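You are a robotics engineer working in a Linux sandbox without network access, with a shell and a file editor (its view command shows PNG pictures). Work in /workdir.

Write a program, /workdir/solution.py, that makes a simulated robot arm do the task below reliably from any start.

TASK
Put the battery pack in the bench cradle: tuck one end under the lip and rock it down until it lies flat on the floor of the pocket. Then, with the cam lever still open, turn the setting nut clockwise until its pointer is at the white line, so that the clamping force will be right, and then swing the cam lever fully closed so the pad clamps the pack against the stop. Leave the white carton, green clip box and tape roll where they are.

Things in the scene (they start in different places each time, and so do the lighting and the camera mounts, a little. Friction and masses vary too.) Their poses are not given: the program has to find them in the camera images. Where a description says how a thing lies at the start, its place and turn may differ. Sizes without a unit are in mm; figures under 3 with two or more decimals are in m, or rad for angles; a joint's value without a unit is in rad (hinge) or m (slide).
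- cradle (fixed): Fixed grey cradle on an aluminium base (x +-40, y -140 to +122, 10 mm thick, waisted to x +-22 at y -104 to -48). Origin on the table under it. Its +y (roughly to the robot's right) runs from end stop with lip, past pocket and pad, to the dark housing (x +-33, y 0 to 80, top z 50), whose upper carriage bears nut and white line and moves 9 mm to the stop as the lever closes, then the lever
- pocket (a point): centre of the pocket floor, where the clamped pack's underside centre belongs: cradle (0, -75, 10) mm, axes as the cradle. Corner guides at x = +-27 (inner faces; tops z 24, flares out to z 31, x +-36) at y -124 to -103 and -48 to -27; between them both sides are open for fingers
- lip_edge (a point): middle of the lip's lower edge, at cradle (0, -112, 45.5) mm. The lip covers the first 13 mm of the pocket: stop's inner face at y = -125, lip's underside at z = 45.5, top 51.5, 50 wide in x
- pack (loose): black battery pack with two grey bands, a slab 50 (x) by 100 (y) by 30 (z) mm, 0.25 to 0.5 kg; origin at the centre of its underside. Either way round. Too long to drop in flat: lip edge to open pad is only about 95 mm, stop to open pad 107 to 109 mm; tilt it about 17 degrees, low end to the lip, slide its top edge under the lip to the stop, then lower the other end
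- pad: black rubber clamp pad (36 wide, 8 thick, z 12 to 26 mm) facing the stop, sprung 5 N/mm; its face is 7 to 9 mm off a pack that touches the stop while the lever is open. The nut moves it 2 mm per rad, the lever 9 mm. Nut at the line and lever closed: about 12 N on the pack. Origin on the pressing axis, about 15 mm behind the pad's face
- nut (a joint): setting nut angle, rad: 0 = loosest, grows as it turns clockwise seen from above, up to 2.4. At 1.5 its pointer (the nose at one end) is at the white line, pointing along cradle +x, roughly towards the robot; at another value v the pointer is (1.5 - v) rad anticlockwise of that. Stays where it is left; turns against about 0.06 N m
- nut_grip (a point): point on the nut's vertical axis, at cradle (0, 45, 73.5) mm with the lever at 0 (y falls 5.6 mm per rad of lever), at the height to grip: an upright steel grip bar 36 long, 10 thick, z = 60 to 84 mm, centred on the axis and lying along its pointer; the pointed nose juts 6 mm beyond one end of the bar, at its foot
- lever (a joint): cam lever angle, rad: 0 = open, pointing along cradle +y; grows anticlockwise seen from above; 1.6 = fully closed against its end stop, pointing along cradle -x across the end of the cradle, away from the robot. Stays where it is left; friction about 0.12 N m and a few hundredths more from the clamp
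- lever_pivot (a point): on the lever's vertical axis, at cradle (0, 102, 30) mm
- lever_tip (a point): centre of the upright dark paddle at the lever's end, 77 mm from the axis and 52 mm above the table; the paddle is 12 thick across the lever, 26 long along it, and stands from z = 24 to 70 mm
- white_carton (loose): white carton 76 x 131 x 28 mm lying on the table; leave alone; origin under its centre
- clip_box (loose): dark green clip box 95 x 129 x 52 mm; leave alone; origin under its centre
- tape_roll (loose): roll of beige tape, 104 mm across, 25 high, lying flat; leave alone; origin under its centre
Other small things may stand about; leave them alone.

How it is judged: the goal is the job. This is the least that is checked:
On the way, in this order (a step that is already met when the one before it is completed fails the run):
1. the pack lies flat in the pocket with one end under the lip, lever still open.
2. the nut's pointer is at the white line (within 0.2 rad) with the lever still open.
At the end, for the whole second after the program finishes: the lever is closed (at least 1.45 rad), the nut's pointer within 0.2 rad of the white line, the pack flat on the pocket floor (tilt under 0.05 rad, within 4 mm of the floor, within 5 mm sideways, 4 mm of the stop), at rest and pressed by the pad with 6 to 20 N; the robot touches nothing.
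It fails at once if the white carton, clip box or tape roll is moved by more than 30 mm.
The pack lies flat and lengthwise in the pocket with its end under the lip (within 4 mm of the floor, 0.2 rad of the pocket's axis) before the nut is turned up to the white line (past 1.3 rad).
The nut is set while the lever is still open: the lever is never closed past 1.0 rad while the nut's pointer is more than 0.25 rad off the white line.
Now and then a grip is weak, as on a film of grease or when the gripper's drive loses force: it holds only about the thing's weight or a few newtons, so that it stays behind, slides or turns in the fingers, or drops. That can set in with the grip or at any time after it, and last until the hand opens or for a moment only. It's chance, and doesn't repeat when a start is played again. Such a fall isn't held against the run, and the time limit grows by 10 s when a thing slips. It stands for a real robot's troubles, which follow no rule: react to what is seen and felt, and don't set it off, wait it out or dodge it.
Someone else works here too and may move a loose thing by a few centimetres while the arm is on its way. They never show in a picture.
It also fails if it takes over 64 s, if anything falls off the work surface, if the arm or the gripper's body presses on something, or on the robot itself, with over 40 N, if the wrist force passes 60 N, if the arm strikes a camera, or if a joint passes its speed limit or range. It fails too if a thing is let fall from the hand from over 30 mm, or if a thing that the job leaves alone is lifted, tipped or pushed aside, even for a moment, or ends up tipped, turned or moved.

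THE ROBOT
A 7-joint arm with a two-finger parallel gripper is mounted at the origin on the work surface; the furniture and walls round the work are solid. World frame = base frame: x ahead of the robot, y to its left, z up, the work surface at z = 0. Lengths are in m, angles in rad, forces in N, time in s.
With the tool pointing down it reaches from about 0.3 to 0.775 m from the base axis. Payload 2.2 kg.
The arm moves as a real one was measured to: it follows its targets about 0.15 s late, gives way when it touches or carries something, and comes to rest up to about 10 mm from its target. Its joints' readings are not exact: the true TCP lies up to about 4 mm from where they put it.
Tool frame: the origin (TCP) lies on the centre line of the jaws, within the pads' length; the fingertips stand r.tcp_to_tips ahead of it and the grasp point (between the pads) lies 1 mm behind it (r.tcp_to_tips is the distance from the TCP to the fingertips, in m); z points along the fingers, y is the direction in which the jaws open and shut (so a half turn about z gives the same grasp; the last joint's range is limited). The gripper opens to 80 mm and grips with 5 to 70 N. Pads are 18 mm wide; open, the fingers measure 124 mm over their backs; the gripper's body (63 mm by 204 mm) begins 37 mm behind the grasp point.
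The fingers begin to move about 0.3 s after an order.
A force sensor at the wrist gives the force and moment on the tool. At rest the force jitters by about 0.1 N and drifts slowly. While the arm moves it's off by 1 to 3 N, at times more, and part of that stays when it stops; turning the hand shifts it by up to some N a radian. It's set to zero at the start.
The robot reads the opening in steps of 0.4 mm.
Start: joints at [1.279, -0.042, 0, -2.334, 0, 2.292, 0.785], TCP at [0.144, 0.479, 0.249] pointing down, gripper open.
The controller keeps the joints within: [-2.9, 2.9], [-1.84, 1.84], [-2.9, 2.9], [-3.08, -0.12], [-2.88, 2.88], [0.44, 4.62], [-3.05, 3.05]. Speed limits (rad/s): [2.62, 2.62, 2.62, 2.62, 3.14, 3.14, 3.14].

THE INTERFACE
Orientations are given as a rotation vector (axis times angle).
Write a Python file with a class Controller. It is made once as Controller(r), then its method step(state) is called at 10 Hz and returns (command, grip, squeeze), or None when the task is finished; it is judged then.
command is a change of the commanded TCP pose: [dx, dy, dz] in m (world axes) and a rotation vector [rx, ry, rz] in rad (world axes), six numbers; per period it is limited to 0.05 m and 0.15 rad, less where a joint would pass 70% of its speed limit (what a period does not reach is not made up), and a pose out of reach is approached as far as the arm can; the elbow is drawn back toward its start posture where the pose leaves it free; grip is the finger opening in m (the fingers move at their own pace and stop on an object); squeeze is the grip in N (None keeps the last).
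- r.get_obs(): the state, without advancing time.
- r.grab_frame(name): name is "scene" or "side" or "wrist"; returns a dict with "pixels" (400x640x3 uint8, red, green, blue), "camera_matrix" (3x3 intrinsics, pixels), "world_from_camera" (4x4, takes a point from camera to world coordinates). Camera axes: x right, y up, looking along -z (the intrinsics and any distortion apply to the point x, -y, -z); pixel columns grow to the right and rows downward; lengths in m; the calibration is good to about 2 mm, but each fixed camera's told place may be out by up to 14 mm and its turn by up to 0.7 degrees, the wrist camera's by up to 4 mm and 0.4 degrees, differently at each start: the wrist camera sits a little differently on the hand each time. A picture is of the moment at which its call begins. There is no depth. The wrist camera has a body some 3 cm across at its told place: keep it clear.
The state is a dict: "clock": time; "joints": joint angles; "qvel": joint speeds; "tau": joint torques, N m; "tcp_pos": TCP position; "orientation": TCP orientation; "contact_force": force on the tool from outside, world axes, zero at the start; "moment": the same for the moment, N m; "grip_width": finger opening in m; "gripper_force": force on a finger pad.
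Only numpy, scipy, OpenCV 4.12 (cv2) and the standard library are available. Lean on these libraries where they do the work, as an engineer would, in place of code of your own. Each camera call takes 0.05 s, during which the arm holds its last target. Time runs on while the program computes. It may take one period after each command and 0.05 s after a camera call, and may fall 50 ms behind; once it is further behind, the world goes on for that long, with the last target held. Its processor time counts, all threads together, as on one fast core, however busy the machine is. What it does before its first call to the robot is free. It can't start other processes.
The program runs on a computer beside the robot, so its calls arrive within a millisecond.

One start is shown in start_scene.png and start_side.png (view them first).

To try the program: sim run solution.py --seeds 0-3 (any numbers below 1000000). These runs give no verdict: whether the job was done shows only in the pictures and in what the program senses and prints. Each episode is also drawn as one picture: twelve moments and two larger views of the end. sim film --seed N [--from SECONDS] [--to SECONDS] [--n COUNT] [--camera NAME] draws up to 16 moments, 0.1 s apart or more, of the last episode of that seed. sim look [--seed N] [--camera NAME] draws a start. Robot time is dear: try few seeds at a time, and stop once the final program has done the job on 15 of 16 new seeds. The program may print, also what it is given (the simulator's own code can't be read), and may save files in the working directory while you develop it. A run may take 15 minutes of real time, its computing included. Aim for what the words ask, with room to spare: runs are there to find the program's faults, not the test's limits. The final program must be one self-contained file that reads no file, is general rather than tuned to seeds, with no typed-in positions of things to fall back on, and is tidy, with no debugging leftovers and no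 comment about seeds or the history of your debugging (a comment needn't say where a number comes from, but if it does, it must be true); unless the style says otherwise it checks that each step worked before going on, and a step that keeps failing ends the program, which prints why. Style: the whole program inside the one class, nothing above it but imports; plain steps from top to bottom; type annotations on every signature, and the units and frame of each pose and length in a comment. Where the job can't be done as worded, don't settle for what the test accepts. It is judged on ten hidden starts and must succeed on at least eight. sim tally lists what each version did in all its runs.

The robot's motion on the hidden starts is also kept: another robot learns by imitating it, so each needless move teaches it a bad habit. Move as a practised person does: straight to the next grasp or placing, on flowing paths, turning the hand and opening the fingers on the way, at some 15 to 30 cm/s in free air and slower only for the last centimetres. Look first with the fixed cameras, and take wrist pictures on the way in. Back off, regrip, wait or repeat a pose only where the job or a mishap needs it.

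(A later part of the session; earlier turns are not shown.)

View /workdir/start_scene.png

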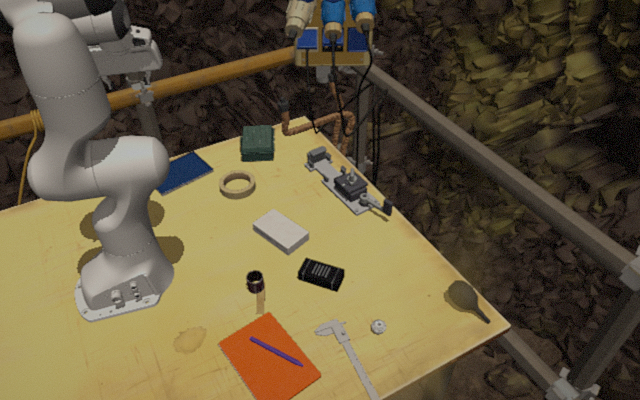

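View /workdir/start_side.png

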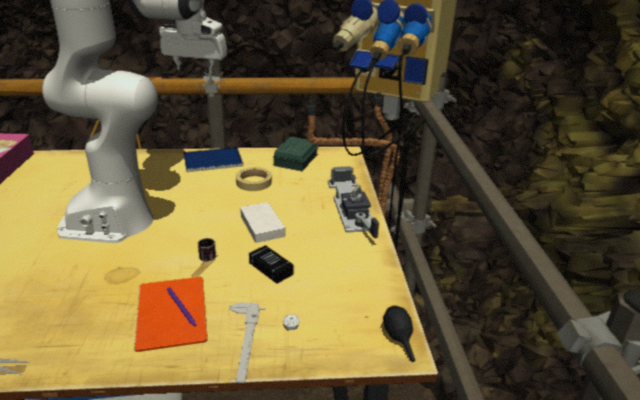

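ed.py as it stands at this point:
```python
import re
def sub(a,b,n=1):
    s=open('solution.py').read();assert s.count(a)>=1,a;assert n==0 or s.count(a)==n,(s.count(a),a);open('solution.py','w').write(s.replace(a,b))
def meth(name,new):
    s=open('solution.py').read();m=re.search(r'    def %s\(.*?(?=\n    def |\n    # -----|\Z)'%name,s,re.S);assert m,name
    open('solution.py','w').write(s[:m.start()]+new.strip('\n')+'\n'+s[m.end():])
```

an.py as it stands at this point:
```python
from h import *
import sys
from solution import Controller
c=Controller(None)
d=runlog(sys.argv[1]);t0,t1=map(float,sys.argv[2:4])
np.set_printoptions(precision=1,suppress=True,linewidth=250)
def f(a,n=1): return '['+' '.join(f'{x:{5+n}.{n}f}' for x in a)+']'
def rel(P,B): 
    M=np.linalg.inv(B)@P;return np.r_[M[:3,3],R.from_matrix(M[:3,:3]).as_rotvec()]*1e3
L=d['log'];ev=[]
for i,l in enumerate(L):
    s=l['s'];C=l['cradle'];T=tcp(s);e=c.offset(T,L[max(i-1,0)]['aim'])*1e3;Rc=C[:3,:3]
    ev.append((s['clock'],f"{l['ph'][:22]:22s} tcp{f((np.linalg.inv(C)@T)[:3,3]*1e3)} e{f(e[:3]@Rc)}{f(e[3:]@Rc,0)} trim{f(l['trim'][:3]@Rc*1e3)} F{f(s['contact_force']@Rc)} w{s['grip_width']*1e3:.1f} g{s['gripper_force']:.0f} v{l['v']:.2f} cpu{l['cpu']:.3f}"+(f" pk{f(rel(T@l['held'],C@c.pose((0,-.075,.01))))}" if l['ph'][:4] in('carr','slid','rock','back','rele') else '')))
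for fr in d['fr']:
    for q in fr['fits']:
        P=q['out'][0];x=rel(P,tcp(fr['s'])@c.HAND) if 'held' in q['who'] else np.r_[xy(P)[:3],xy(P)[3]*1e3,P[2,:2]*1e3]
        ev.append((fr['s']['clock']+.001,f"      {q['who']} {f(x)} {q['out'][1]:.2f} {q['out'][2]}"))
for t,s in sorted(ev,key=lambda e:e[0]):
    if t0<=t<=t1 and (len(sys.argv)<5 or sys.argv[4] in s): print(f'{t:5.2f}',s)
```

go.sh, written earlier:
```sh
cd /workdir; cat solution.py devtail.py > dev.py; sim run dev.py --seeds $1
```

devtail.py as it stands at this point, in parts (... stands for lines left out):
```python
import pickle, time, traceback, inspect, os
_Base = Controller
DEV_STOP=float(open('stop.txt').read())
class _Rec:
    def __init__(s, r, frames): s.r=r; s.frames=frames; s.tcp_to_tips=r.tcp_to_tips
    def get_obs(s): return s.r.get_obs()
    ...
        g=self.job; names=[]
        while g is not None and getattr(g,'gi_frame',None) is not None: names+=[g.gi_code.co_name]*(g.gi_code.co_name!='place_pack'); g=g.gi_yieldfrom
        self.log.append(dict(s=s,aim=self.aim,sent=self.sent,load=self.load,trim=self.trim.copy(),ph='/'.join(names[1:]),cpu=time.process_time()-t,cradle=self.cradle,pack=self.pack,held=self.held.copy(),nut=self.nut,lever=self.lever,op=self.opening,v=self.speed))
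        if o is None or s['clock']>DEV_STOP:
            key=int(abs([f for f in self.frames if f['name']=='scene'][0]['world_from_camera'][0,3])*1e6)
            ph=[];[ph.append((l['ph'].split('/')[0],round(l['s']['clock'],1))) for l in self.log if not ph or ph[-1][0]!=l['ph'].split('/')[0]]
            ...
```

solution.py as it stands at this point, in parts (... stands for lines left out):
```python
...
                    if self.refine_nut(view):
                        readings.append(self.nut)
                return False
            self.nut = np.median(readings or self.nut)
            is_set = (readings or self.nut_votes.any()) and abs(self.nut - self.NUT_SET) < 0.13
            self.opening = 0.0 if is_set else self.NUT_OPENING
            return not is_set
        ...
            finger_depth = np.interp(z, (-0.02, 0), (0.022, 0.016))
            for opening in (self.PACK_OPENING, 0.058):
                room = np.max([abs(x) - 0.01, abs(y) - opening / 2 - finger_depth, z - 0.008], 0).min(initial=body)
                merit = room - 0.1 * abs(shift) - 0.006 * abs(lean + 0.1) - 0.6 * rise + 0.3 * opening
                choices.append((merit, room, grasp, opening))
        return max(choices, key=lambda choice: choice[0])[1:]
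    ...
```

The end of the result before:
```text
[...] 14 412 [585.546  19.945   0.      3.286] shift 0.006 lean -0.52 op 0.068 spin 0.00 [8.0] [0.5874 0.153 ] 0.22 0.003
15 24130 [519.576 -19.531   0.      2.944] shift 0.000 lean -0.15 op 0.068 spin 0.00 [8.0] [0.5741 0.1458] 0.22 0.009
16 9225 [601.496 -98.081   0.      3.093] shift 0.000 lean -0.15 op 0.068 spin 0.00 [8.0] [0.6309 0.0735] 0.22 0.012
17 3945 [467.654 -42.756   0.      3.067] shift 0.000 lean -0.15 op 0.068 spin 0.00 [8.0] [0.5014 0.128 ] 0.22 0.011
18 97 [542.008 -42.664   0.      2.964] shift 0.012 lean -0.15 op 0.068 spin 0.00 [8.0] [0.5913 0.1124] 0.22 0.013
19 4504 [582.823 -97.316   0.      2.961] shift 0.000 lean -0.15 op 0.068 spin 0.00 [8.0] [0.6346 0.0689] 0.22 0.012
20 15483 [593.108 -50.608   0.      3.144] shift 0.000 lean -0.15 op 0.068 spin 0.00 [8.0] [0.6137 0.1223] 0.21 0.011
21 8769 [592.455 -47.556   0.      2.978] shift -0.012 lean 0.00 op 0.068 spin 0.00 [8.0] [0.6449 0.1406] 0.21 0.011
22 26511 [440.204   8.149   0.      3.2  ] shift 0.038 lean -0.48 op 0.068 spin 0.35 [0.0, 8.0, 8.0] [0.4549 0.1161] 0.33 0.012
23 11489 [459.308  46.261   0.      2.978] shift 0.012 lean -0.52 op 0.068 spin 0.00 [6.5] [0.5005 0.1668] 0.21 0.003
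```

```bash
cd /workdir && cat > e14.py <<'E'
from ed import *
sub("merit = room - 0.1 * abs(shift) - 0.006 * abs(lean + 0.1) - 0.6 * rise + 0.3 * opening",
"""merit = min(room, 3 * room - 0.01) + 0.3 * opening - 0.1 * abs(shift) - 0.006 * abs(lean + 0.1) - 0.6 * rise""")
sub("""            self.nut = np.median(readings or self.nut)
""","""            if z > 0.1 and self.in_sight(self.lever_pose(self.lever), (0, 0.09, 0.07)):
                self.sight_lever(self.look(), self.lever - 0.3, self.lever + 0.3)
            self.nut = np.median(readings or self.nut)
""")
s=open('devtail.py').read()
s=s.replace("        if o is None or s['clock']>DEV_STOP:","""        k=int(abs([f for f in self.frames if f['name']=='scene'][0]['world_from_camera'][0,3])*1e6);F=FAULTS.get(k)
        if F and o is not None:
            t0=[l['s']['clock'] for l in self.log if l['ph'].startswith(F[0])]
            if t0 and 0<s['clock']-t0[0]-F[1]<F[2]: o=(o[0],F[3],o[2])
        if o is None or s['clock']>DEV_STOP:""").replace("class _Rec:","FAULTS=eval(open('fault.txt').read())\nclass _Rec:")
open('devtail.py','w').write(s)
E
python3 e14.py; echo "{24130:('carry',1.2,0.5,0.056),3945:('carry',2.1,0.5,0.056),9225:('slide',0.1,0.5,0.056),15483:('turn_nut',0.7,2,0.03)}" > fault.txt; bash go.sh 15,16,17,20 2>&1 | tail -30
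```

```text
seed 15: ran (28.77 s, 0.07 s of it while the program computed)
  peaks (forces smoothed over 0.04 s; joint_speed as a share of its limit): {'wrist_N': 8.26, 'joint_speed': 0.36}
  printed:
    key 24130 [('pick_pack', 0.0), ('carry_pack', 5.4), ('recover_pack', 7.2), ('pick_pack', 7.7), ('spin_pack', 9.8), ('recover_pack', 11.3), ('pick_pack', 11.4), ('carry_pack', 13.1), ('slide_under_lip', 16.2), ('rock_down', 17.1), ('release_pack', 18.4), ('leave_pack', 18.8), ('turn_nut', 20.6), ('leave_nut', 23.1), ('close_lever', 24.8), ('', 27.4)] nut 1.51 lever 1.58
seed 16: ran (27.47 s, 0.07 s of it while the program computed)
  peaks (forces smoothed over 0.04 s; joint_speed as a share of its limit): {'wrist_N': 9.08, 'joint_speed': 0.41}; upsets: ['pack was moved 20 mm at 3.3 s']
  printed:
    key 3945 [('pick_pack', 0.0), ('carry_pack', 5.7), ('recover_pack', 8.3), ('pick_pack', 10.0), ('carry_pack', 12.7), ('slide_under_lip', 14.7), ('rock_down', 15.9), ('release_pack', 17.0), ('leave_pack', 17.4), ('turn_nut', 19.5), ('leave_nut', 21.7), ('close_lever', 23.3), ('', 26.1)] nut 1.51 lever 1.62
seed 17: ran (26.8 s, 0.05 s of it while the program computed)
  peaks (forces smoothed over 0.04 s; joint_speed as a share of its limit): {'wrist_N': 6.53, 'joint_speed': 0.36}
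  printed:
    key 9225 [('pick_pack', 0.0), ('carry_pack', 5.2), ('slide_under_lip', 8.1), ('recover_pack', 8.9), ('pick_pack', 10.7), ('back_out', 12.6), ('slide_under_lip', 14.2), ('rock_down', 15.1), ('release_pack', 16.3), ('leave_pack', 16.7), ('turn_nut', 18.5), ('leave_nut', 21.1), ('close_lever', 22.7), ('', 25.4)] nut 1.51 lever 1.58
seed 20: ran (22.93 s, 0.13 s of it while the program computed)
  peaks (forces smoothed over 0.04 s; joint_speed as a share of its limit): {'wrist_N': 6.74, 'joint_speed': 0.39}; upsets: ['pack was moved 26 mm at 2.8 s']
  printed:
    key 15483 [('pick_pack', 0.0), ('carry_pack', 5.3), ('slide_under_lip', 8.8), ('rock_down', 9.7), ('release_pack', 10.9), ('leave_pack', 11.3), ('turn_nut', 13.1), ('leave_nut', 17.3), ('close_lever', 18.9), ('', 21.6)] nut 1.50 lever 1.57
seed 15 drawn, picture: /workdir/pics/film_64_15.png
seed 16 drawn, picture: /workdir/pics/film_64_16.png
seed 17 drawn, picture: /workdir/pics/film_64_17.png
seed 20 drawn, picture: /workdir/pics/film_64_20.png
4 run
```

View /workdir/pics/film_64_16.png

```bash
cd /workdir && python3 an.py 3945 7.6 13.2 | grep -v sight_cradle | cut -c1-175; python3 an.py 15483 13.1 17.5 tcp | cut -c1-170; python3 an.py 9225 8.1 12.9 | grep -v sight_cradle | cut -c1-175
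```

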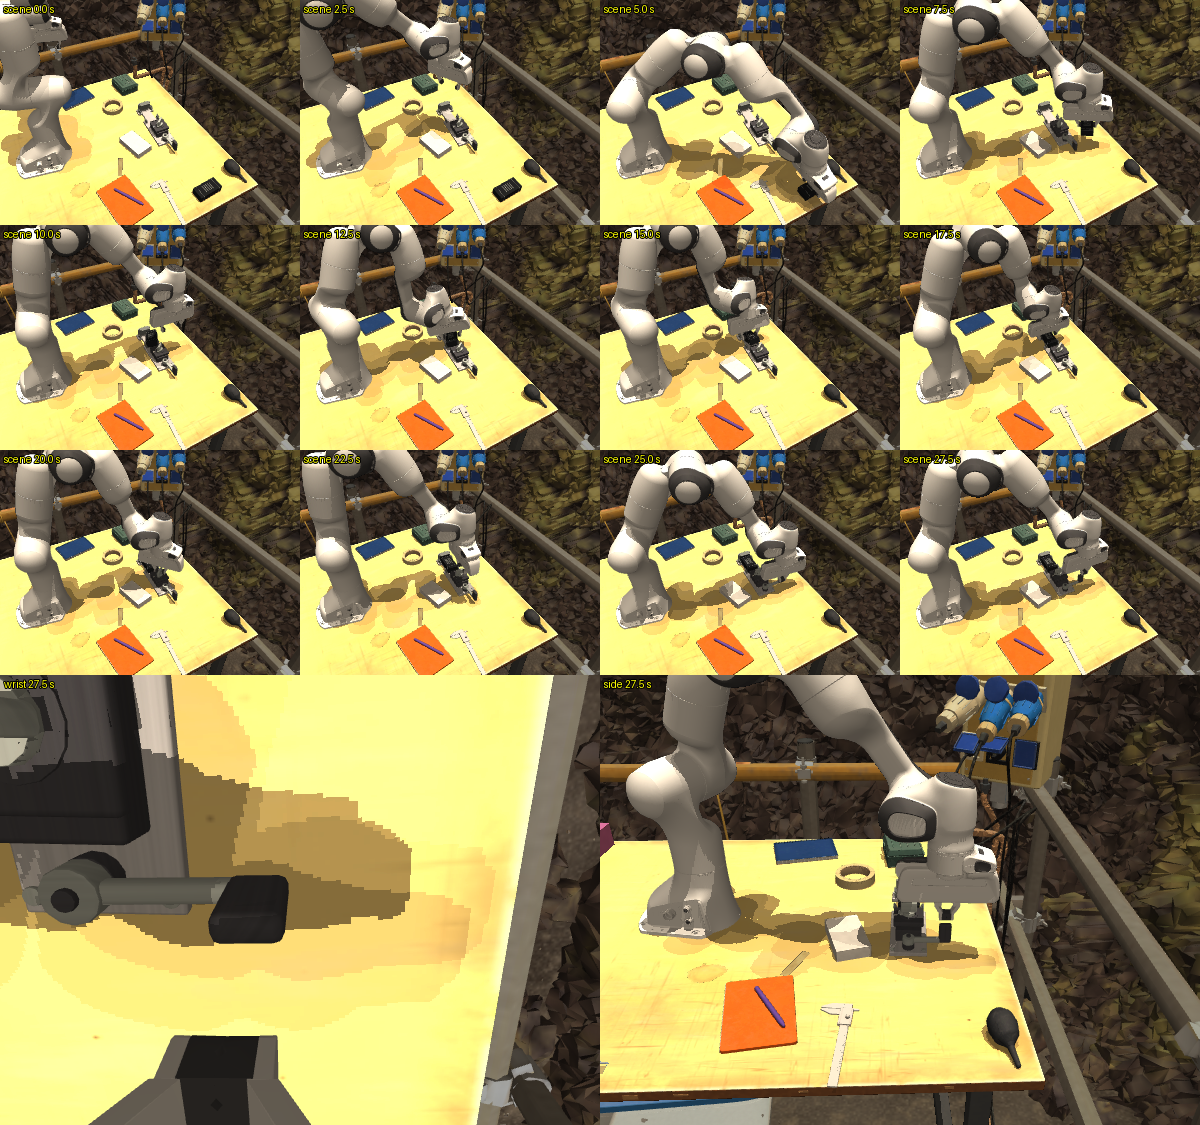

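```text
 7.60 carry_pack/travel      tcp[ -73.3  132.3  118.6] e[   1.4   45.8    0.6][  -17    16  -166] trim[  -0.2    0.5    0.5] F[   1.2    0.9   -2.8] w49.5 g60 v0.29 cpu0.050 p
 7.60       sight_held [   0.2    3.7  -20.7  145.5   -0.6   -0.7] 0.97 78
 7.75 carry_pack/travel      tcp[ -74.0   97.5  118.7] e[  -2.1   47.6    1.2][  -24    18  -163] trim[  -0.2    0.4    0.4] F[  -1.7    1.7   -6.0] w49.5 g60 v0.27 cpu0.047 p
 7.75       sight_held [   0.2    3.8  -20.6  147.2   -0.5   -0.9] 0.81 65
 7.90 carry_pack/travel      tcp[ -72.4   60.8  118.6] e[  -8.0   46.6    1.3][  -32    18  -143] trim[  -0.2    0.4    0.4] F[  -0.3   -0.7   -4.9] w49.5 g60 v0.25 cpu0.081 p
 7.90       sight_held [   0.2    3.7  -20.6  147.1   -0.5   -1.1] 0.86 69
 8.05 carry_pack/travel      tcp[ -65.9   23.8  117.6] e[ -19.6   39.8    1.8][  -49    13   -80] trim[  -0.2    0.3    0.4] F[  -1.9    0.2   -5.7] w49.5 g60 v0.21 cpu0.047 p
 8.05       sight_held [   0.2    3.7  -20.6  147.5   -0.5   -1.2] 0.84 67
 8.20 carry_pack/travel      tcp[ -51.5  -10.0  116.1] e[ -28.2   25.2    3.0][  -59     4   -18] trim[  -0.1    0.4    0.3] F[  -2.2    0.2   -2.5] w49.5 g60 v0.17 cpu0.045 p
 8.20       sight_held [   0.3    2.9  -19.3  123.3   -0.5   -1.0] 0.76 60
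 8.35 recover_pack/wait_for/ tcp[ -30.5  -33.9  115.3] e[ -24.9   15.1    9.5][  -52     4    -5] trim[   0.2    1.5   -0.2] F[   0.3   -0.4   -0.4] w54.4 g0 v0.00 cpu0.044
 8.35       sight_held [   1.4    5.5  -21.2  143.5   -0.7    1.7] 0.36 35
 8.50 recover_pack/wait_for/ tcp[ -11.3  -47.1  114.8] e[  -5.7    1.9    9.0][   -9     9    -2] trim[   0.5    2.0   -2.0] F[   1.3   -1.7   -0.6] w55.9 g0 v0.00 cpu0.003
 8.60 recover_pack/wait_for/ tcp[  -2.8  -50.9  110.8] e[   2.8   -1.9    5.0][   -2     2    -2] trim[  -0.2    2.5   -3.2] F[   0.6   -1.5    0.9] w55.9 g0 v0.00 cpu0.003
 8.70 recover_pack/wait_for/ tcp[   0.7  -49.3  106.1] e[   6.3   -0.3    0.3][   -2    -5    -4] trim[  -1.8    2.5   -3.2] F[   0.2    0.1   -0.7] w55.9 g0 v0.00 cpu0.003
 8.80 recover_pack/travel    tcp[  -0.7  -46.9  102.4] e[   4.8    2.2   -3.4][   -5    -5   -10] trim[  -2.2    2.2   -2.7] F[  -0.3    0.5   -0.3] w62.4 g0 v0.09 cpu0.287
 8.80       find_fallen_pack [ 526.8  -82.9   96.9 2999.0  -10.7  184.7] 0.00 0
 8.80       find_fallen_pack [ 481.3    9.3   27.3 2687.0 -335.8 -242.8] 0.61 49
 8.80       find_fallen_pack [ 470.0    4.7   17.1 2590.0  219.5  163.2] 0.63 54
 8.80       find_fallen_pack [ 481.4    6.8   23.0 2691.0 -331.6 -194.1] 0.65 51
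 8.80       find_fallen_pack [ 482.4    1.7   16.4 2686.0 -336.3  -95.7] 0.65 51
 8.80       find_fallen_pack [ 471.9   -3.2    1.3 2610.0 -182.2  182.9] 0.28 24
 8.80       find_fallen_pack [ 477.8    2.0   21.0 2668.0 -248.7  126.1] 0.69 56
 8.80       find_fallen_pack [ 479.5    1.8   24.0 2686.0 -337.6  126.5] 0.79 66
 8.80       find_fallen_pack [ 467.5  -10.1   17.2 2603.0 -125.6 -254.3] 0.50 44
 8.80       find_fallen_pack [ 479.5    1.8   23.9 2685.0 -338.6  126.3] 0.79 66
 8.80       find_fallen_pack [ 469.3    4.8   17.7 2576.0  309.4  175.9] 0.62 55
 9.03 recover_pack/travel    tcp[  -8.0  -47.3  101.6] e[   0.1   -1.7  -13.9][    3    -1    -4] trim[  -1.9    2.0   -2.2] F[  -0.6   -0.8   -0.3] w68.0 g0 v0.16 cpu0.006
 9.12 recover_pack/travel    tcp[ -10.2  -47.1  103.7] e[   5.3  -11.2  -20.9][   23    -0     1] trim[  -1.7    1.8   -1.8] F[   0.3   -1.1   -0.3] w68.0 g0 v0.18 cpu0.006
 9.22 recover_pack/travel    tcp[ -14.7  -44.0  110.5] e[  10.6  -20.8  -21.4][   41    -4     2] trim[  -1.4    1.7   -1.5] F[   1.0   -1.1   -1.3] w68.0 g0 v0.21 cpu0.007
 9.32 recover_pack/travel    tcp[ -22.4  -35.1  120.7] e[  14.2  -26.9  -17.4][   55    -4     2] trim[  -1.1    1.5   -1.2] F[   1.2   -0.5    0.6] w68.0 g0 v0.18 cpu0.008
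 9.43 recover_pack/travel    tcp[ -32.1  -20.6  130.7] e[  14.8  -25.9  -12.0][   60    -3    -0] trim[  -0.6    1.4   -1.0] F[  -0.4   -1.5    0.3] w68.0 g0 v0.12 cpu0.006
 9.53 recover_pack/travel    tcp[ -41.3   -3.9  139.2] e[  12.1  -17.8   -6.2][   52    -2    -2] trim[  -0.2    1.0   -1.1] F[  -1.0    0.2   -0.3] w68.0 g0 v0.08 cpu0.008
 9.62 recover_pack/travel    tcp[ -48.2   10.2  145.1] e[  10.0   -9.9   -2.0][   40    -2    -4] trim[  -0.1    0.4   -1.3] F[  -1.2    0.4    0.1] w68.0 g0 v0.06 cpu0.006
 9.72 recover_pack/travel    tcp[ -53.3   18.6  146.4] e[   8.1   -5.8   -1.9][   29    -3    -4] trim[  -0.2   -0.4   -1.5] F[   0.6   -0.2   -0.3] w68.0 g0 v0.04 cpu0.005
 9.82 recover_pack/travel    tcp[ -57.6   22.6  145.8] e[   6.0   -4.7   -3.2][   19    -4    -2] trim[  -0.4   -0.9   -1.1] F[  -1.1    0.6   -0.3] w68.0 g0 v0.03 cpu0.009
 9.93 recover_pack/hold      tcp[ -61.2   24.7  145.6] e[   3.7   -4.3   -3.8][   11    -3    -0] trim[  -0.5   -0.9   -0.5] F[  -0.5    0.2    0.4] w68.0 g0 v0.00 cpu0.004
10.03 pick_pack/travel       tcp[ -63.8   26.4  146.5] e[   1.1   -2.6   -3.0][    3    -2     1] trim[  -0.5   -0.7   -0.1] F[  -0.5    0.1   -0.3] w68.0 g0 v0.07 cpu0.187
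10.03       find_fallen_pack [ 525.4  -80.5   97.4 3132.0  -37.2   33.0] 0.15 12
10.03       find_fallen_pack [ 474.8    1.9   17.8 2642.0 -253.6   83.1] 0.92 58
10.08       sight_pack [ 474.9    2.1   18.0 2643.0 -253.5   83.4] 0.95 59
10.22 pick_pack/travel       tcp[ -66.0   29.3  148.7] e[  -4.1    4.6    0.1][   -1   -11    21] trim[  -0.4   -0.7   -0.1] F[   0.1    0.7   -0.0] w68.0 g0 v0.14 cpu0.009
10.32 pick_pack/travel       tcp[ -64.9   28.8  148.0] e[  -9.2   12.7    1.3][   -2   -34    54] trim[  -0.3   -0.7   -0.0] F[  -1.1    0.8    0.6] w68.0 g0 v0.16 cpu0.062
10.33       sight_pack [ 475.0    2.2   18.2 2643.0 -253.5   83.3] 0.98 61
10.47 pick_pack/travel       tcp[ -57.8   22.7  145.0] e[ -12.5   21.3    2.0][   -0   -53    83] trim[  -0.3   -0.8    0.1] F[  -0.1   -0.1   -0.7] w68.0 g0 v0.16 cpu0.042
10.48       sight_pack [ 475.3    2.0   18.3 2646.0 -253.3   84.0] 0.97 65
10.62 pick_pack/travel       tcp[ -47.6    7.7  142.2] e[ -12.5   20.9    3.4][   -0   -57    91] trim[  -0.3   -0.8    0.1] F[   0.1    1.3    0.4] w68.0 g0 v0.16 cpu0.037
10.63       sight_pack [ 475.9    1.9   18.9 2649.0 -253.0   84.7] 0.82 69
10.78 pick_pack/travel       tcp[ -36.2  -10.3  138.5] e[ -10.9   17.3    4.8][   -7   -56    89] trim[  -0.4   -0.7    0.2] F[   0.8   -1.1    0.2] w68.0 g0 v0.14 cpu0.060
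10.78       sight_pack [ 477.7    3.6   19.7 2651.0 -252.9   85.2] 0.71 68
10.78       sight_pack [ 477.8    3.5   20.1 2653.0 -252.7   85.7] 0.71 67
10.93 pick_pack/travel       tcp[ -25.6  -24.5  134.2] e[  -7.8   17.3    5.7][    2   -52    85] trim[  -0.5   -0.6    0.3] F[   1.1   -0.9    0.9] w68.0 g0 v0.10 cpu0.047
10.93       sight_pack [ 478.5    3.1   21.9 2656.0 -252.4   86.5] 0.81 76
11.07 pick_pack/travel       tcp[ -16.9  -37.2  129.0] e[  -4.6   13.2    5.1][    8   -39    64] trim[  -0.8   -0.7    0.3] F[   1.0    1.3   -0.4] w68.0 g0 v0.08 cpu0.037
11.08       sight_pack [ 478.8    3.1   23.0 2660.0 -252.1   87.3] 0.85 79
11.22 pick_pack/travel       tcp[ -10.8  -48.1  124.9] e[  -2.3    8.7    7.6][    6   -27    46] trim[  -1.0   -0.6    0.3] F[   0.8   -1.5    0.5] w68.0 g0 v0.09 cpu0.036
11.23       sight_pack [ 478.7    2.6   23.6 2660.0 -252.1   87.4] 0.88 78
11.38 pick_pack/travel       tcp[  -5.8  -55.0  120.5] e[   1.3    3.4   15.8][    2   -13    19] trim[  -1.1   -0.6    0.2] F[   1.4   -1.2   -0.7] w68.0 g0 v0.14 cpu0.037
11.38       sight_pack [ 478.8    2.7   24.3 2660.0 -252.1   87.4] 0.85 75
11.53 pick_pack/travel       tcp[  -3.6  -58.3  110.9] e[   3.6    0.1   27.2][   -2    -4     1] trim[  -1.3   -0.5    0.0] F[  -0.9   -0.1   -0.4] w68.0 g0 v0.12 cpu0.036
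11.53       sight_pack [ 478.9    2.7   24.6 2660.0 -252.1   87.6] 0.82 73
11.68 pick_pack/travel       tcp[  -4.8  -58.9   94.8] e[   2.4   -0.5   28.3][   -6    -1    -5] trim[  -1.6   -0.4   -0.7] F[   0.5    0.3   -0.3] w68.0 g0 v0.06 cpu0.053
11.68       sight_pack [ 479.0    2.8   24.8 2660.0 -252.1   87.5] 0.78 69
11.68       sight_pack [ 479.0    2.8   25.0 2660.0 -252.1   87.5] 0.78 69
11.82 pick_pack/travel       tcp[  -6.7  -58.7   74.1] e[   0.7   -0.2   16.8][   -7    -4    -7] trim[  -1.6   -0.4   -1.2] F[  -0.4    0.1   -0.2] w68.0 g0 v0.05 cpu0.006
11.93 pick_pack/travel       tcp[  -6.8  -58.9   62.1] e[   0.6   -0.4    9.6][   -6    -7    -5] trim[  -1.7   -0.3   -1.0] F[  -0.1   -0.8   -0.4] w68.0 g0 v0.03 cpu0.007
12.03 pick_pack/travel       tcp[  -6.6  -59.1   52.9] e[   0.7   -0.6    3.6][   -3    -7     0] trim[  -1.8   -0.1   -0.2] F[   0.3   -0.9   -0.8] w68.0 g0 v0.03 cpu0.006
12.12 pick_pack/close_finger tcp[  -6.9  -59.2   47.7] e[   0.5   -0.6   -0.9][   -1    -5     5] trim[  -2.0    0.0    1.0] F[   0.4    0.1   -0.4] w68.0 g0 v0.00 cpu0.004
12.22 pick_pack/close_finger tcp[  -7.2  -59.1   46.1] e[   0.2   -0.5   -2.5][    0    -3     7] trim[  -2.0    0.1    1.8] F[   0.6   -0.3   -0.1] w68.0 g0 v0.00 cpu0.004
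12.32 pick_pack/close_finger tcp[  -8.1  -58.7   46.7] e[  -0.7   -0.2   -1.9][   -1     1    -1] trim[  -1.8    0.2    2.2] F[  -0.2    0.3    0.7] w68.0 g0 v0.00 cpu0.003
12.43 pick_pack/close_finger tcp[  -9.0  -58.6   47.6] e[  -1.6   -0.1   -1.0][   -3     3   -10] trim[  -1.4    0.2    2.5] F[   0.6    0.6    0.2] w68.0 g0 v0.00 cpu0.003
12.53 pick_pack/close_finger tcp[  -9.6  -59.6   49.0] e[  -2.3   -1.1    0.4][   -3     6    -6] trim[  -0.8    0.5    2.4] F[  -0.2    0.6    0.4] w62.0 g0 v0.00 cpu0.003
12.62 pick_pack/close_finger tcp[  -8.6  -59.8   49.5] e[  -1.2   -1.2    0.9][   -0     5     7] trim[  -0.5    0.8    2.1] F[   1.8   -1.4   -1.5] w52.2 g1 v0.00 cpu0.003
12.72 carry_pack/travel      tcp[  -6.8  -59.4   49.5] e[   0.1   -0.9    0.7][    2     2    14] trim[  -0.5    0.7    2.1] F[   0.1   -2.5   -0.1] w49.9 g60 v0.07 cpu0.056 p
12.73       sight_held [   0.3    6.5  -27.6  154.1   -3.3  -11.7] 0.86 56
12.88 carry_pack/travel      tcp[  -7.3  -59.4   49.4] e[  -0.4   -1.0   -6.1][   -3     3    -4] trim[  -0.5    0.7    1.9] F[   1.2   -2.2   -0.3] w49.9 g60 v0.16 cpu0.048 p
12.88       sight_held [   0.3    6.5  -27.6  154.8   -3.3  -11.7] 0.86 57
13.03 carry_pack/travel      tcp[  -7.3  -58.2   50.8] e[  -0.6   -0.1  -28.0][   -5     3   -18] trim[  -0.4    0.6    1.8] F[   1.0    1.3   -4.7] w49.9 g60 v0.18 cpu0.064 p
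13.03       sight_held [   0.3    6.5  -27.6  153.3   -3.3  -11.5] 0.90 60
13.18 carry_pack/travel      tcp[  -7.9  -58.5   64.9] e[  -1.4   -0.2  -40.8][   -1     8   -11] trim[  -0.3    0.6    2.0] F[   0.4    0.9   -5.0] w49.9 g60 v0.16 cpu0.046 p
13.18       sight_held [   0.3    6.5  -27.4  157.9   -3.4  -11.3] 0.90 76
13.18 turn_nut/close_fingers tcp[   0.3   44.1   73.9] e[   0.3   -0.3   -1.1][    3    -2    -6] trim[  -1.5    1.8    0.2] F[  -0.2   -0.4   -0.6] w35.9 g0 v0.00 cpu0.0
13.28 turn_nut/close_fingers tcp[   0.0   43.9   72.8] e[   0.0   -0.5   -2.2][    3    -3    -2] trim[  -1.5    1.9    0.7] F[  -0.4   -0.1   -0.4] w35.9 g0 v0.00 cpu0.0
13.38 turn_nut/close_fingers tcp[  -0.4   43.7   73.2] e[  -0.4   -0.7   -1.8][    3    -2    -1] trim[  -1.4    2.1    1.2] F[  -0.2   -0.5   -0.2] w35.9 g0 v0.00 cpu0.0
13.48 turn_nut/close_fingers tcp[  -0.7   43.9   74.1] e[  -0.7   -0.5   -0.9][    2    -0    -1] trim[  -1.3    2.2    1.4] F[  -0.7   -0.1    0.0] w29.9 g0 v0.00 cpu0.0
13.58 turn_nut/close_fingers tcp[  -1.1   44.5   75.2] e[  -1.1    0.1    0.2][    1     2    -3] trim[  -1.0    2.2    1.4] F[  -0.5   -0.0   -0.0] w20.4 g0 v0.00 cpu0.0
13.68 turn_nut/close_fingers tcp[  -1.0   44.7   75.6] e[  -1.0    0.3    0.6][   -0     2    -4] trim[  -0.2    1.9    2.0] F[   9.1   -3.6    7.2] w10.2 g6 v0.00 cpu0.0
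13.78 turn_nut/travel        tcp[  -0.4   44.4   75.7] e[  -0.4    0.0    0.7][   -1     0    -3] trim[  -0.3    1.8    1.8] F[  -4.5    1.2   -2.2] w9.8 g30 v0.07 cpu0.0
13.88 turn_nut/travel        tcp[  -0.5   44.4   75.7] e[  -0.5    0.0    0.7][   -0     1    36] trim[  -0.3    1.7    1.7] F[  -3.6    1.0   -3.7] w9.8 g30 v0.14 cpu0.0
13.98 turn_nut/travel        tcp[  -0.5   44.4   75.7] e[  -0.5    0.0    0.7][   -0     1    94] trim[  -0.3    1.6    1.5] F[  -3.7    1.1   -2.8] w9.8 g30 v0.21 cpu0.0
14.08 turn_nut/travel        tcp[  -0.5   44.4   75.7] e[  -0.5    0.0    0.7][   -0     1   158] trim[  -0.2    1.4    1.4] F[  -3.8    1.2   -3.7] w9.8 g30 v0.23 cpu0.0
14.18 turn_nut/travel        tcp[  -0.4   44.5   75.6] e[  -0.4    0.1    0.6][    0     0   197] trim[  -0.2    1.3    1.3] F[  -0.4    0.2   -0.3] w16.3 g0 v0.23 cpu0.0
14.28 turn_nut/travel        tcp[  -0.4   45.1   75.8] e[  -0.4    0.8    0.8][    2     1   213] trim[  -0.2    1.2    1.2] F[   0.6   -0.6   -0.8] w25.7 g0 v0.23 cpu0.0
14.38 turn_nut/travel        tcp[  -0.1   45.2   75.9] e[  -0.1    0.8    0.9][    2     1   219] trim[  -0.2    1.1    1.1] F[  -2.1   -0.4   -0.7] w29.5 g0 v0.23 cpu0.0
14.48 turn_nut/travel        tcp[   0.4   44.6   75.8] e[   0.4    0.3    0.8][    2     0   222] trim[  -0.2    1.0    1.0] F[  -1.8   -1.0    1.5] w29.9 g0 v0.21 cpu0.0
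14.58 turn_nut/travel        tcp[   0.3   44.3   76.1] e[   0.3   -0.1    1.1][    3     1   212] trim[  -0.2    1.0    0.9] F[  -1.6    0.4   -0.8] w29.9 g0 v0.13 cpu0.0
14.68 turn_nut/travel        tcp[   0.5   44.2   76.1] e[   0.5   -0.2    1.1][    3     0   166] trim[  -0.1    0.9    0.9] F[  -2.2    1.3    0.7] w29.9 g0 v0.09 cpu0.0
14.78 turn_nut/travel        tcp[  -0.1   44.2   76.2] e[  -0.1   -0.1    1.2][    4     1   124] trim[  -0.3    0.9    0.8] F[  -5.7    2.0   -3.0] w29.9 g2 v0.06 cpu0.0
14.88 turn_nut/travel        tcp[  -0.6   44.4   76.1] e[  -0.6    0.0    1.1][    4     2    90] trim[  -0.3    0.9    0.7] F[  -1.4    1.2    1.0] w29.9 g2 v0.04 cpu0.0
14.98 turn_nut/travel        tcp[  -0.5   44.4   76.1] e[  -0.5    0.0    1.1][    4     2    64] trim[  -0.3    0.9    0.7] F[  -2.1    1.0   -0.2] w29.9 g2 v0.03 cpu0.0
15.08 turn_nut/travel        tcp[  -0.6   44.4   76.1] e[  -0.6    0.0    1.1][    4     2    46] trim[  -0.3    0.9    0.7] F[  -2.9    1.4    0.1] w29.9 g2 v0.03 cpu0.0
15.18 turn_nut/open_fingers/ tcp[  -0.6   44.4   76.1] e[  -0.6    0.0    1.1][    4     2    21] trim[  -0.3    0.9    0.7] F[  -2.0    1.5    0.1] w29.9 g2 v0.00 cpu0.0
15.28 turn_nut/open_fingers/ tcp[  -0.5   44.4   76.1] e[  -0.5    0.0    1.1][    4     2     9] trim[  -0.3    0.9    0.7] F[  -2.8    1.2    0.0] w29.9 g2 v0.00 cpu0.0
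15.38 turn_nut/open_fingers/ tcp[  -0.5   44.4   76.1] e[  -0.5    0.1    1.1][    4     2     6] trim[  -0.3    0.9    0.7] F[  -2.9    1.5    0.2] w29.9 g2 v0.00 cpu0.0
15.48 turn_nut/open_fingers/ tcp[  -0.5   44.4   76.1] e[  -0.5    0.0    1.1][    3     2     5] trim[  -0.3    0.9    0.7] F[  -2.8    1.0   -0.0] w29.9 g2 v0.00 cpu0.0
15.58 turn_nut/open_fingers/ tcp[  -0.5   44.4   76.1] e[  -0.5    0.0    1.1][    3     2     4] trim[  -0.3    0.9    0.7] F[  -2.6    2.0    0.1] w29.9 g2 v0.00 cpu0.0
15.68 turn_nut/open_fingers/ tcp[  -0.6   44.3   76.1] e[  -0.6   -0.0    1.1][    3     2     3] trim[  -0.3    0.9    0.7] F[  -2.7    2.2    0.2] w29.9 g2 v0.00 cpu0.0
15.78 turn_nut/open_fingers/ tcp[  -0.5   44.3   76.0] e[  -0.5   -0.1    1.0][    3     2     2] trim[  -0.3    0.9    0.7] F[  -2.9    2.3    0.8] w29.9 g2 v0.00 cpu0.0
15.88 turn_nut/open_fingers/ tcp[  -0.5   44.3   75.9] e[  -0.5   -0.0    0.9][    3     1     2] trim[  -0.3    0.9    0.8] F[  -3.3    2.0    2.4] w29.9 g2 v0.00 cpu0.0
15.98 turn_nut/open_fingers/ tcp[  -0.5   44.3   75.8] e[  -0.5   -0.0    0.8][    3     1     2] trim[  -0.4    0.9    0.8] F[  -2.8    2.1    3.0] w29.9 g2 v0.00 cpu0.0
16.08 turn_nut/open_fingers/ tcp[  -0.6   44.3   75.7] e[  -0.6   -0.0    0.7][    4     1     2] trim[  -0.4    0.9    0.8] F[  -2.1    1.4    2.6] w29.9 g2 v0.00 cpu0.0
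16.18 turn_nut/close_fingers tcp[  -0.5   43.5   75.3] e[  -0.5   -0.8    0.3][    2     0     1] trim[  -0.4    0.9    0.8] F[  -2.0    0.4   -0.5] w34.8 g0 v0.00 cpu0.0
16.28 turn_nut/close_fingers tcp[  -0.5   42.7   75.1] e[  -0.5   -1.7    0.1][    1    -0     1] trim[  -0.4    0.9    0.8] F[  -2.2    0.8    0.0] w35.9 g0 v0.00 cpu0.0
16.38 turn_nut/close_fingers tcp[  -0.4   42.6   74.9] e[  -0.4   -1.8   -0.1][    1    -1     1] trim[  -0.4    0.9    0.8] F[  -2.0    0.9    0.1] w35.9 g0 v0.00 cpu0.0
16.48 turn_nut/close_fingers tcp[  -0.2   42.9   74.7] e[  -0.2   -1.5   -0.3][    1    -1     3] trim[  -0.4    0.9    0.8] F[  -2.0    1.1    0.1] w35.9 g0 v0.00 cpu0.0
16.58 turn_nut/close_fingers tcp[   0.1   44.4   74.6] e[   0.1    0.0   -0.4][    3    -2     4] trim[  -0.6    1.3    0.8] F[  -3.6    6.5   -0.9] w29.9 g2 v0.00 cpu0.0
16.68 turn_nut/close_fingers tcp[   0.4   45.1   74.3] e[   0.4    0.7   -0.7][    3    -3     4] trim[  -0.6    1.3    0.8] F[  -1.7    0.5   -0.2] w20.4 g6 v0.00 cpu0.0
16.78 turn_nut/close_fingers tcp[   0.3   44.7   74.2] e[   0.3    0.3   -0.8][    2    -3     5] trim[  -0.6    1.3    0.8] F[  -0.4    2.5    0.9] w10.6 g15 v0.00 cpu0.
16.88 turn_nut/open_fingers/ tcp[   0.4   44.7   74.2] e[   0.4    0.3   -0.8][    1    -3     3] trim[  -0.6    1.3    0.8] F[  -0.6    1.6    1.0] w9.8 g30 v0.00 cpu0.0
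16.98 turn_nut/open_fingers/ tcp[   0.4   44.7   74.2] e[   0.4    0.3   -0.8][    2    -3     1] trim[  -0.6    1.3    0.8] F[  -0.7    1.9    1.3] w9.8 g30 v0.00 cpu0.0
17.08 turn_nut/open_fingers/ tcp[   0.4   44.7   74.2] e[   0.4    0.3   -0.8][    2    -3     1] trim[  -0.6    1.3    0.8] F[  -1.1    1.5    1.1] w9.8 g30 v0.00 cpu0.0
17.18 turn_nut/open_fingers/ tcp[   0.4   44.7   74.2] e[   0.4    0.3   -0.8][    2    -3     1] trim[  -0.6    1.3    0.8] F[  -1.3    2.0    0.9] w9.8 g30 v0.00 cpu0.0
17.28 leave_nut/travel       tcp[   0.3   43.9   74.1] e[   0.3   -0.5   -0.9][    1    -3     1] trim[  -0.6    1.3    0.8] F[  -1.8    1.1    0.4] w16.3 g0 v0.07 cpu0.0
17.38 leave_nut/travel       tcp[   0.2   43.0   74.0] e[   0.2   -1.4   -8.0][   -0    -3     1] trim[  -0.6    1.3    0.8] F[  -2.0    1.0   -0.0] w25.7 g0 v0.14 cpu0.0
17.48 leave_nut/travel       tcp[  -0.2   42.9   75.3] e[  -0.2   -1.4  -20.7][    0    -2     0] trim[  -0.5    1.3    0.8] F[  -2.4    0.7   -0.5] w34.0 g0 v0.16 cpu0.0
 8.15 slide_under_lip/travel tcp[   0.4  -52.5   50.3] e[   0.6    3.2    0.8][    7     0    -3] trim[  -1.4    1.9   -0.0] F[  -0.3    0.2   -3.8] w49.5 g60 v0.04 cpu0.006 p
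 8.25 slide_under_lip/travel tcp[   0.3  -52.4   49.4] e[   0.4    6.4    0.8][   19    -1    -2] trim[  -1.4    1.8    0.2] F[   0.3    0.3   -4.4] w49.5 g60 v0.04 cpu0.008 p
 8.35 slide_under_lip/travel tcp[  -0.1  -53.6   49.4] e[   0.1    8.4    1.6][   27    -0    -2] trim[  -1.4    1.3    0.2] F[   0.8    0.3   -4.1] w49.5 g60 v0.04 cpu0.006 p
 8.45 slide_under_lip/travel tcp[  -0.3  -56.4   48.9] e[  -0.1    8.5    1.9][   31     0    -0] trim[  -1.4    0.7    0.1] F[   1.4    0.3   -4.6] w49.5 g60 v0.03 cpu0.005 p
 8.55 slide_under_lip/travel tcp[  -0.4  -59.9   48.3] e[  -0.3    7.8    1.8][   31     1     0] trim[  -1.3    0.2   -0.0] F[   0.3    0.0   -4.0] w49.5 g60 v0.03 cpu0.006 p
 8.65 slide_under_lip/travel tcp[  -1.3  -63.4   48.2] e[  -1.1    6.8    2.2][   28     4     1] trim[  -1.0   -0.2   -0.3] F[   0.3    0.2    0.2] w54.4 g0 v0.03 cpu0.005 pk
 8.75 slide_under_lip/travel tcp[  -1.7  -66.6   48.0] e[  -1.5    6.0    2.4][   24     5     1] trim[  -0.7   -0.5   -0.6] F[   0.6   -0.1    0.0] w55.9 g0 v0.03 cpu0.006 pk
 8.85 slide_under_lip/travel tcp[  -1.5  -69.5   47.4] e[  -1.3    5.3    2.2][   21     4     1] trim[  -0.4   -0.7   -1.0] F[   0.2   -0.2    0.1] w55.9 g0 v0.03 cpu0.006 pk
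 8.95 recover_pack/wait_for/ tcp[  -1.3  -72.1   47.0] e[  -1.1    2.8    1.8][   12     3     0] trim[  -0.1   -0.9   -1.3] F[   1.1    0.2    0.1] w55.9 g0 v0.00 cpu0.004
 9.05 recover_pack/wait_for/ tcp[  -1.1  -74.1   46.7] e[  -1.0    0.7    1.5][    6     2     1] trim[   0.1   -1.0   -1.7] F[  -0.8    0.6   -0.4] w55.9 g0 v0.00 cpu0.003
 9.15 recover_pack/wait_for/ tcp[  -0.1  -75.4   45.8] e[   0.1   -0.5    0.6][    3    -0     1] trim[   0.1   -1.0   -1.6] F[  -0.6   -0.0    4.6] w49.9 g8 v0.00 cpu0.004
 9.25 recover_pack/wait_for/ tcp[   0.0  -75.4   45.7] e[   0.2   -0.6    0.5][    3    -0     1] trim[   0.1   -0.9   -1.7] F[  -1.0   -0.0    3.4] w49.5 g60 v0.00 cpu0.003
 9.35 recover_pack/wait_for/ tcp[   0.3  -75.4   45.4] e[   0.5   -0.6    0.2][    3    -1     1] trim[  -0.0   -0.7   -1.8] F[   0.1    0.4   -0.4] w55.6 g0 v0.00 cpu0.004
 9.45 recover_pack/travel    tcp[   0.4  -75.4   45.1] e[   0.6   -0.6   -0.1][    3    -1     1] trim[  -0.1   -0.6   -1.7] F[   0.4    0.1   -0.2] w65.0 g0 v0.07 cpu0.192
 9.45       find_fallen_pack [ 601.4  -66.7   37.1 3048.0   -1.8  396.3] 0.12 2
 9.45       find_fallen_pack [ 602.2  -77.7   14.7 6232.0  291.3  -95.6] 0.86 18
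 9.45       find_fallen_pack [ 602.0  -80.9    5.7 6243.0   13.6  315.4] 0.70 23
 9.45       find_fallen_pack [ 599.8  -74.2   17.6 6181.0   58.4  -68.6] 0.82 18
 9.45       find_fallen_pack [ 593.4  -82.6   -2.7 6211.0 -364.4  -48.9] 0.52 14
 9.45       find_fallen_pack [ 599.1  -83.1   14.5 6144.0  266.5    4.7] 0.37 16
 9.45       find_fallen_pack [ 599.5  -85.8   22.5 3056.0   26.5   93.8] 0.73 27
 9.45       find_fallen_pack [ 601.6  -76.6   21.1 3092.0 -102.5  147.0] 0.83 19
 9.45       find_fallen_pack [ 596.5  -83.3   24.9 2987.0   72.7 -394.1] 0.59 10
 9.45       find_fallen_pack [ 604.7  -80.0   24.5 3155.0 -477.5  145.7] 0.71 24
 9.45       find_fallen_pack [ 595.9  -83.7   16.0 3001.0   97.7  -83.1] 0.72 26
 9.60 recover_pack/travel    tcp[   0.5  -75.4   45.0] e[   0.6   -0.6   -7.2][    3    -2     1] trim[  -0.1   -0.6   -1.6] F[   0.4    0.3    0.0] w68.0 g0 v0.14 cpu0.006
 9.70 recover_pack/travel    tcp[   0.5  -75.4   45.3] e[   0.7   -1.0  -20.9][    5    -2     1] trim[  -0.1   -0.5   -1.3] F[   0.5    0.1   -0.7] w68.0 g0 v0.16 cpu0.005
 9.80 recover_pack/travel    tcp[   0.5  -75.1   49.6] e[   0.5   -2.0  -32.8][   11    -5     4] trim[  -0.2   -0.4   -1.1] F[   0.6    0.5   -1.7] w68.0 g0 v0.17 cpu0.005
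 9.90 recover_pack/travel    tcp[  -0.7  -74.3   61.9] e[  -0.7   -3.4  -37.1][   17    -5     1] trim[  -0.1   -0.4   -0.8] F[   0.3    0.1   -0.2] w68.0 g0 v0.18 cpu0.005
10.00 recover_pack/travel    tcp[  -1.8  -72.5   80.3] e[  -2.0   -5.5  -36.0][   26    -5    -2] trim[  -0.0   -0.4   -0.6] F[   0.9    1.1    1.0] w68.0 g0 v0.16 cpu0.005
10.10 recover_pack/travel    tcp[  -1.6  -69.6  100.3] e[  -2.0   -8.1  -30.3][   35    -5    -4] trim[   0.1   -0.4   -0.5] F[   0.9   -1.4   -1.0] w68.0 g0 v0.10 cpu0.007
10.20 recover_pack/travel    tcp[  -0.5  -65.1  118.6] e[  -1.1   -8.3  -20.1][   36    -6    -5] trim[   0.2   -0.6   -0.6] F[  -0.3   -0.0    1.7] w68.0 g0 v0.07 cpu0.005
10.30 recover_pack/travel    tcp[   0.4  -59.3  132.9] e[  -0.4   -6.4  -10.8][   32    -4    -6] trim[   0.2   -0.9   -0.8] F[   0.8    0.1    0.7] w68.0 g0 v0.05 cpu0.006
10.40 recover_pack/travel    tcp[   1.2  -54.0  141.6] e[   0.3   -4.2   -5.2][   28    -3    -5] trim[   0.1   -1.3   -1.3] F[   1.4    0.9    1.4] w68.0 g0 v0.03 cpu0.006
10.50 recover_pack/travel    tcp[   1.7  -50.6  145.1] e[   0.7   -3.0   -3.4][   22    -2    -3] trim[  -0.1   -1.8   -1.6] F[   0.5    0.3   -0.1] w68.0 g0 v0.03 cpu0.006
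10.60 recover_pack/hold      tcp[   1.7  -48.8  145.9] e[   0.6   -2.0   -3.3][   15    -1    -1] trim[  -0.3   -2.0   -1.3] F[   0.5   -0.0    0.4] w68.0 g0 v0.00 cpu0.004
10.70 pick_pack/travel       tcp[   1.3  -48.0  146.2] e[   0.2   -1.2   -2.9][    8    -0     1] trim[  -0.3   -1.8   -0.9] F[   0.3    0.3   -0.1] w68.0 g0 v0.07 cpu0.220
10.70       find_fallen_pack [ 602.5  -70.3   24.3 3109.0  -10.5  236.2] 0.89 87
10.70       find_fallen_pack [ 601.8  -72.1   22.2 6241.0   11.6 -267.0] 0.91 75
10.70       find_fallen_pack [ 602.5  -71.4   24.2 6256.0   17.6 -241.8] 0.88 87
10.70       find_fallen_pack [ 601.4  -71.1    1.0 6221.0  -13.2 -333.0] 0.46 37
10.70       find_fallen_pack [ 605.1  -69.9   16.0 6165.0 -462.7 -194.2] 0.27 27
10.70       find_fallen_pack [ 597.5  -73.0   20.4 6214.0   45.4 -328.6] 0.40 39
10.70       find_fallen_pack [ 602.6  -55.2   18.2 6235.0   20.7 -173.4] 0.98 59
10.75       sight_pack [ 602.7  -55.2   18.5 3094.0  -20.6  173.4] 0.97 68
10.90 pick_pack/travel       tcp[  -0.3  -48.0  147.7] e[  -1.0    3.5    3.6][   -2    -1    -0] trim[  -0.3   -1.7   -0.8] F[   0.3    0.7    0.3] w68.0 g0 v0.16 cpu0.041
10.90       sight_pack [ 602.6  -55.0   18.3 3094.0  -20.7  173.4] 0.94 65
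11.05 pick_pack/travel       tcp[   1.3  -50.5  145.4] e[   1.3   13.3   21.4][  -18   -14    -3] trim[  -0.3   -1.5   -0.8] F[   0.3    0.3    1.1] w68.0 g0 v0.15 cpu0.036
11.05       sight_pack [ 602.7  -55.5   18.7 3094.0  -20.7  173.4] 0.97 68
11.20 pick_pack/travel       tcp[   3.3  -60.5  133.4] e[   3.7    7.1   31.6][  -17    -8    -3] trim[  -0.4   -1.4   -0.9] F[   0.0   -0.8   -0.3] w68.0 g0 v0.14 cpu0.035
11.20       sight_pack [ 602.6  -55.2   18.5 3094.0  -20.6  173.4] 1.00 60
11.35 pick_pack/travel       tcp[   4.1  -71.7  111.3] e[   4.4   -3.9   31.5][   -9    -2     1] trim[  -0.6   -1.0   -1.1] F[  -0.2    0.8   -0.8] w68.0 g0 v0.13 cpu0.036
11.35       sight_pack [ 602.6  -55.2   18.6 3094.0  -20.7  173.4] 1.00 60
11.50 pick_pack/travel       tcp[   3.5  -72.9   87.6] e[   3.8   -5.2   26.7][   -6     1     2] trim[  -1.0   -0.4   -1.2] F[   1.4   -0.5    0.8] w68.0 g0 v0.08 cpu0.034
11.50       sight_pack [ 602.6  -55.3   18.7 3094.0  -20.7  173.4] 0.98 59
11.65 pick_pack/travel       tcp[   1.6  -71.1   67.2] e[   1.9   -3.4   17.7][   -4     2     1] trim[  -1.3    0.1   -1.4] F[   1.5    2.0    0.5] w68.0 g0 v0.05 cpu0.006
11.75 pick_pack/travel       tcp[   0.9  -70.1   56.0] e[   1.2   -2.4   11.9][   -4     0    -0] trim[  -1.5    0.6   -1.3] F[   0.5   -0.7   -0.1] w68.0 g0 v0.04 cpu0.006
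11.85 pick_pack/travel       tcp[   0.8  -69.2   46.4] e[   1.0   -1.4    6.0][   -3    -2    -1] trim[  -1.7    0.9   -0.7] F[  -0.4    0.3   -0.2] w68.0 g0 v0.03 cpu0.006
11.95 pick_pack/close_finger tcp[   0.4  -68.8   40.1] e[   0.6   -1.1    1.6][   -3    -2    -2] trim[  -1.9    1.2    0.2] F[   0.2   -0.5   -0.5] w68.0 g0 v0.00 cpu0.004
12.05 pick_pack/close_finger tcp[  -0.2  -68.8   37.4] e[   0.1   -1.1   -1.1][   -3    -2    -2] trim[  -1.9    1.4    0.9] F[  -0.2    0.6    0.0] w68.0 g0 v0.00 cpu0.003
12.15 pick_pack/close_finger tcp[  -0.4  -68.8   37.2] e[  -0.1   -1.1   -1.3][   -3    -2    -1] trim[  -1.8    1.7    1.2] F[   0.0    0.2    0.1] w68.0 g0 v0.00 cpu0.003
12.25 pick_pack/close_finger tcp[  -0.5  -68.8   37.3] e[  -0.2   -1.1   -1.2][   -3    -1    -2] trim[  -1.8    2.0    1.5] F[   0.1   -0.0   -0.0] w68.0 g0 v0.00 cpu0.004
12.35 pick_pack/close_finger tcp[  -0.8  -68.8   38.0] e[  -0.6   -1.1   -0.5][   -3    -0    -1] trim[  -1.6    2.2    1.6] F[  -0.2    0.5    0.3] w62.0 g0 v0.00 cpu0.003
12.45 pick_pack/close_finger tcp[  -1.2  -68.8   38.7] e[  -0.9   -1.1    0.2][   -2     1    -1] trim[  -1.4    2.5    1.6] F[   0.3    0.3    0.1] w52.2 g0 v0.00 cpu0.004
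12.55 back_out/travel        tcp[  -1.1  -68.8   38.7] e[  -0.9   -1.0    0.3][   -2     1    -1] trim[  -1.2    2.5    1.5] F[  -0.2   -0.7   -0.7] w49.5 g60 v0.07 cpu0.006 p
12.65 back_out/travel        tcp[  -1.1  -68.7   38.7] e[  -0.9   -1.6   -2.0][  -38     7     2] trim[  -1.1    2.5    1.4] F[  -0.0   -0.6   -0.3] w49.5 g60 v0.08 cpu0.006 p
12.75 back_out/travel        tcp[  -1.2  -68.4   39.3] e[  -1.1   -2.0   -3.9][  -66    12     9] trim[  -0.9    2.5    1.2] F[  -0.2    0.1   -2.8] w49.5 g60 v0.08 cpu0.006 p
12.85 back_out/travel        tcp[  -1.4  -68.3   41.0] e[  -1.4   -3.1   -4.6][  -76    11    12] trim[  -0.7    2.5    1.2] F[  -0.7   -0.1   -3.5] w49.5 g60 v0.08 cpu0.005 p
```

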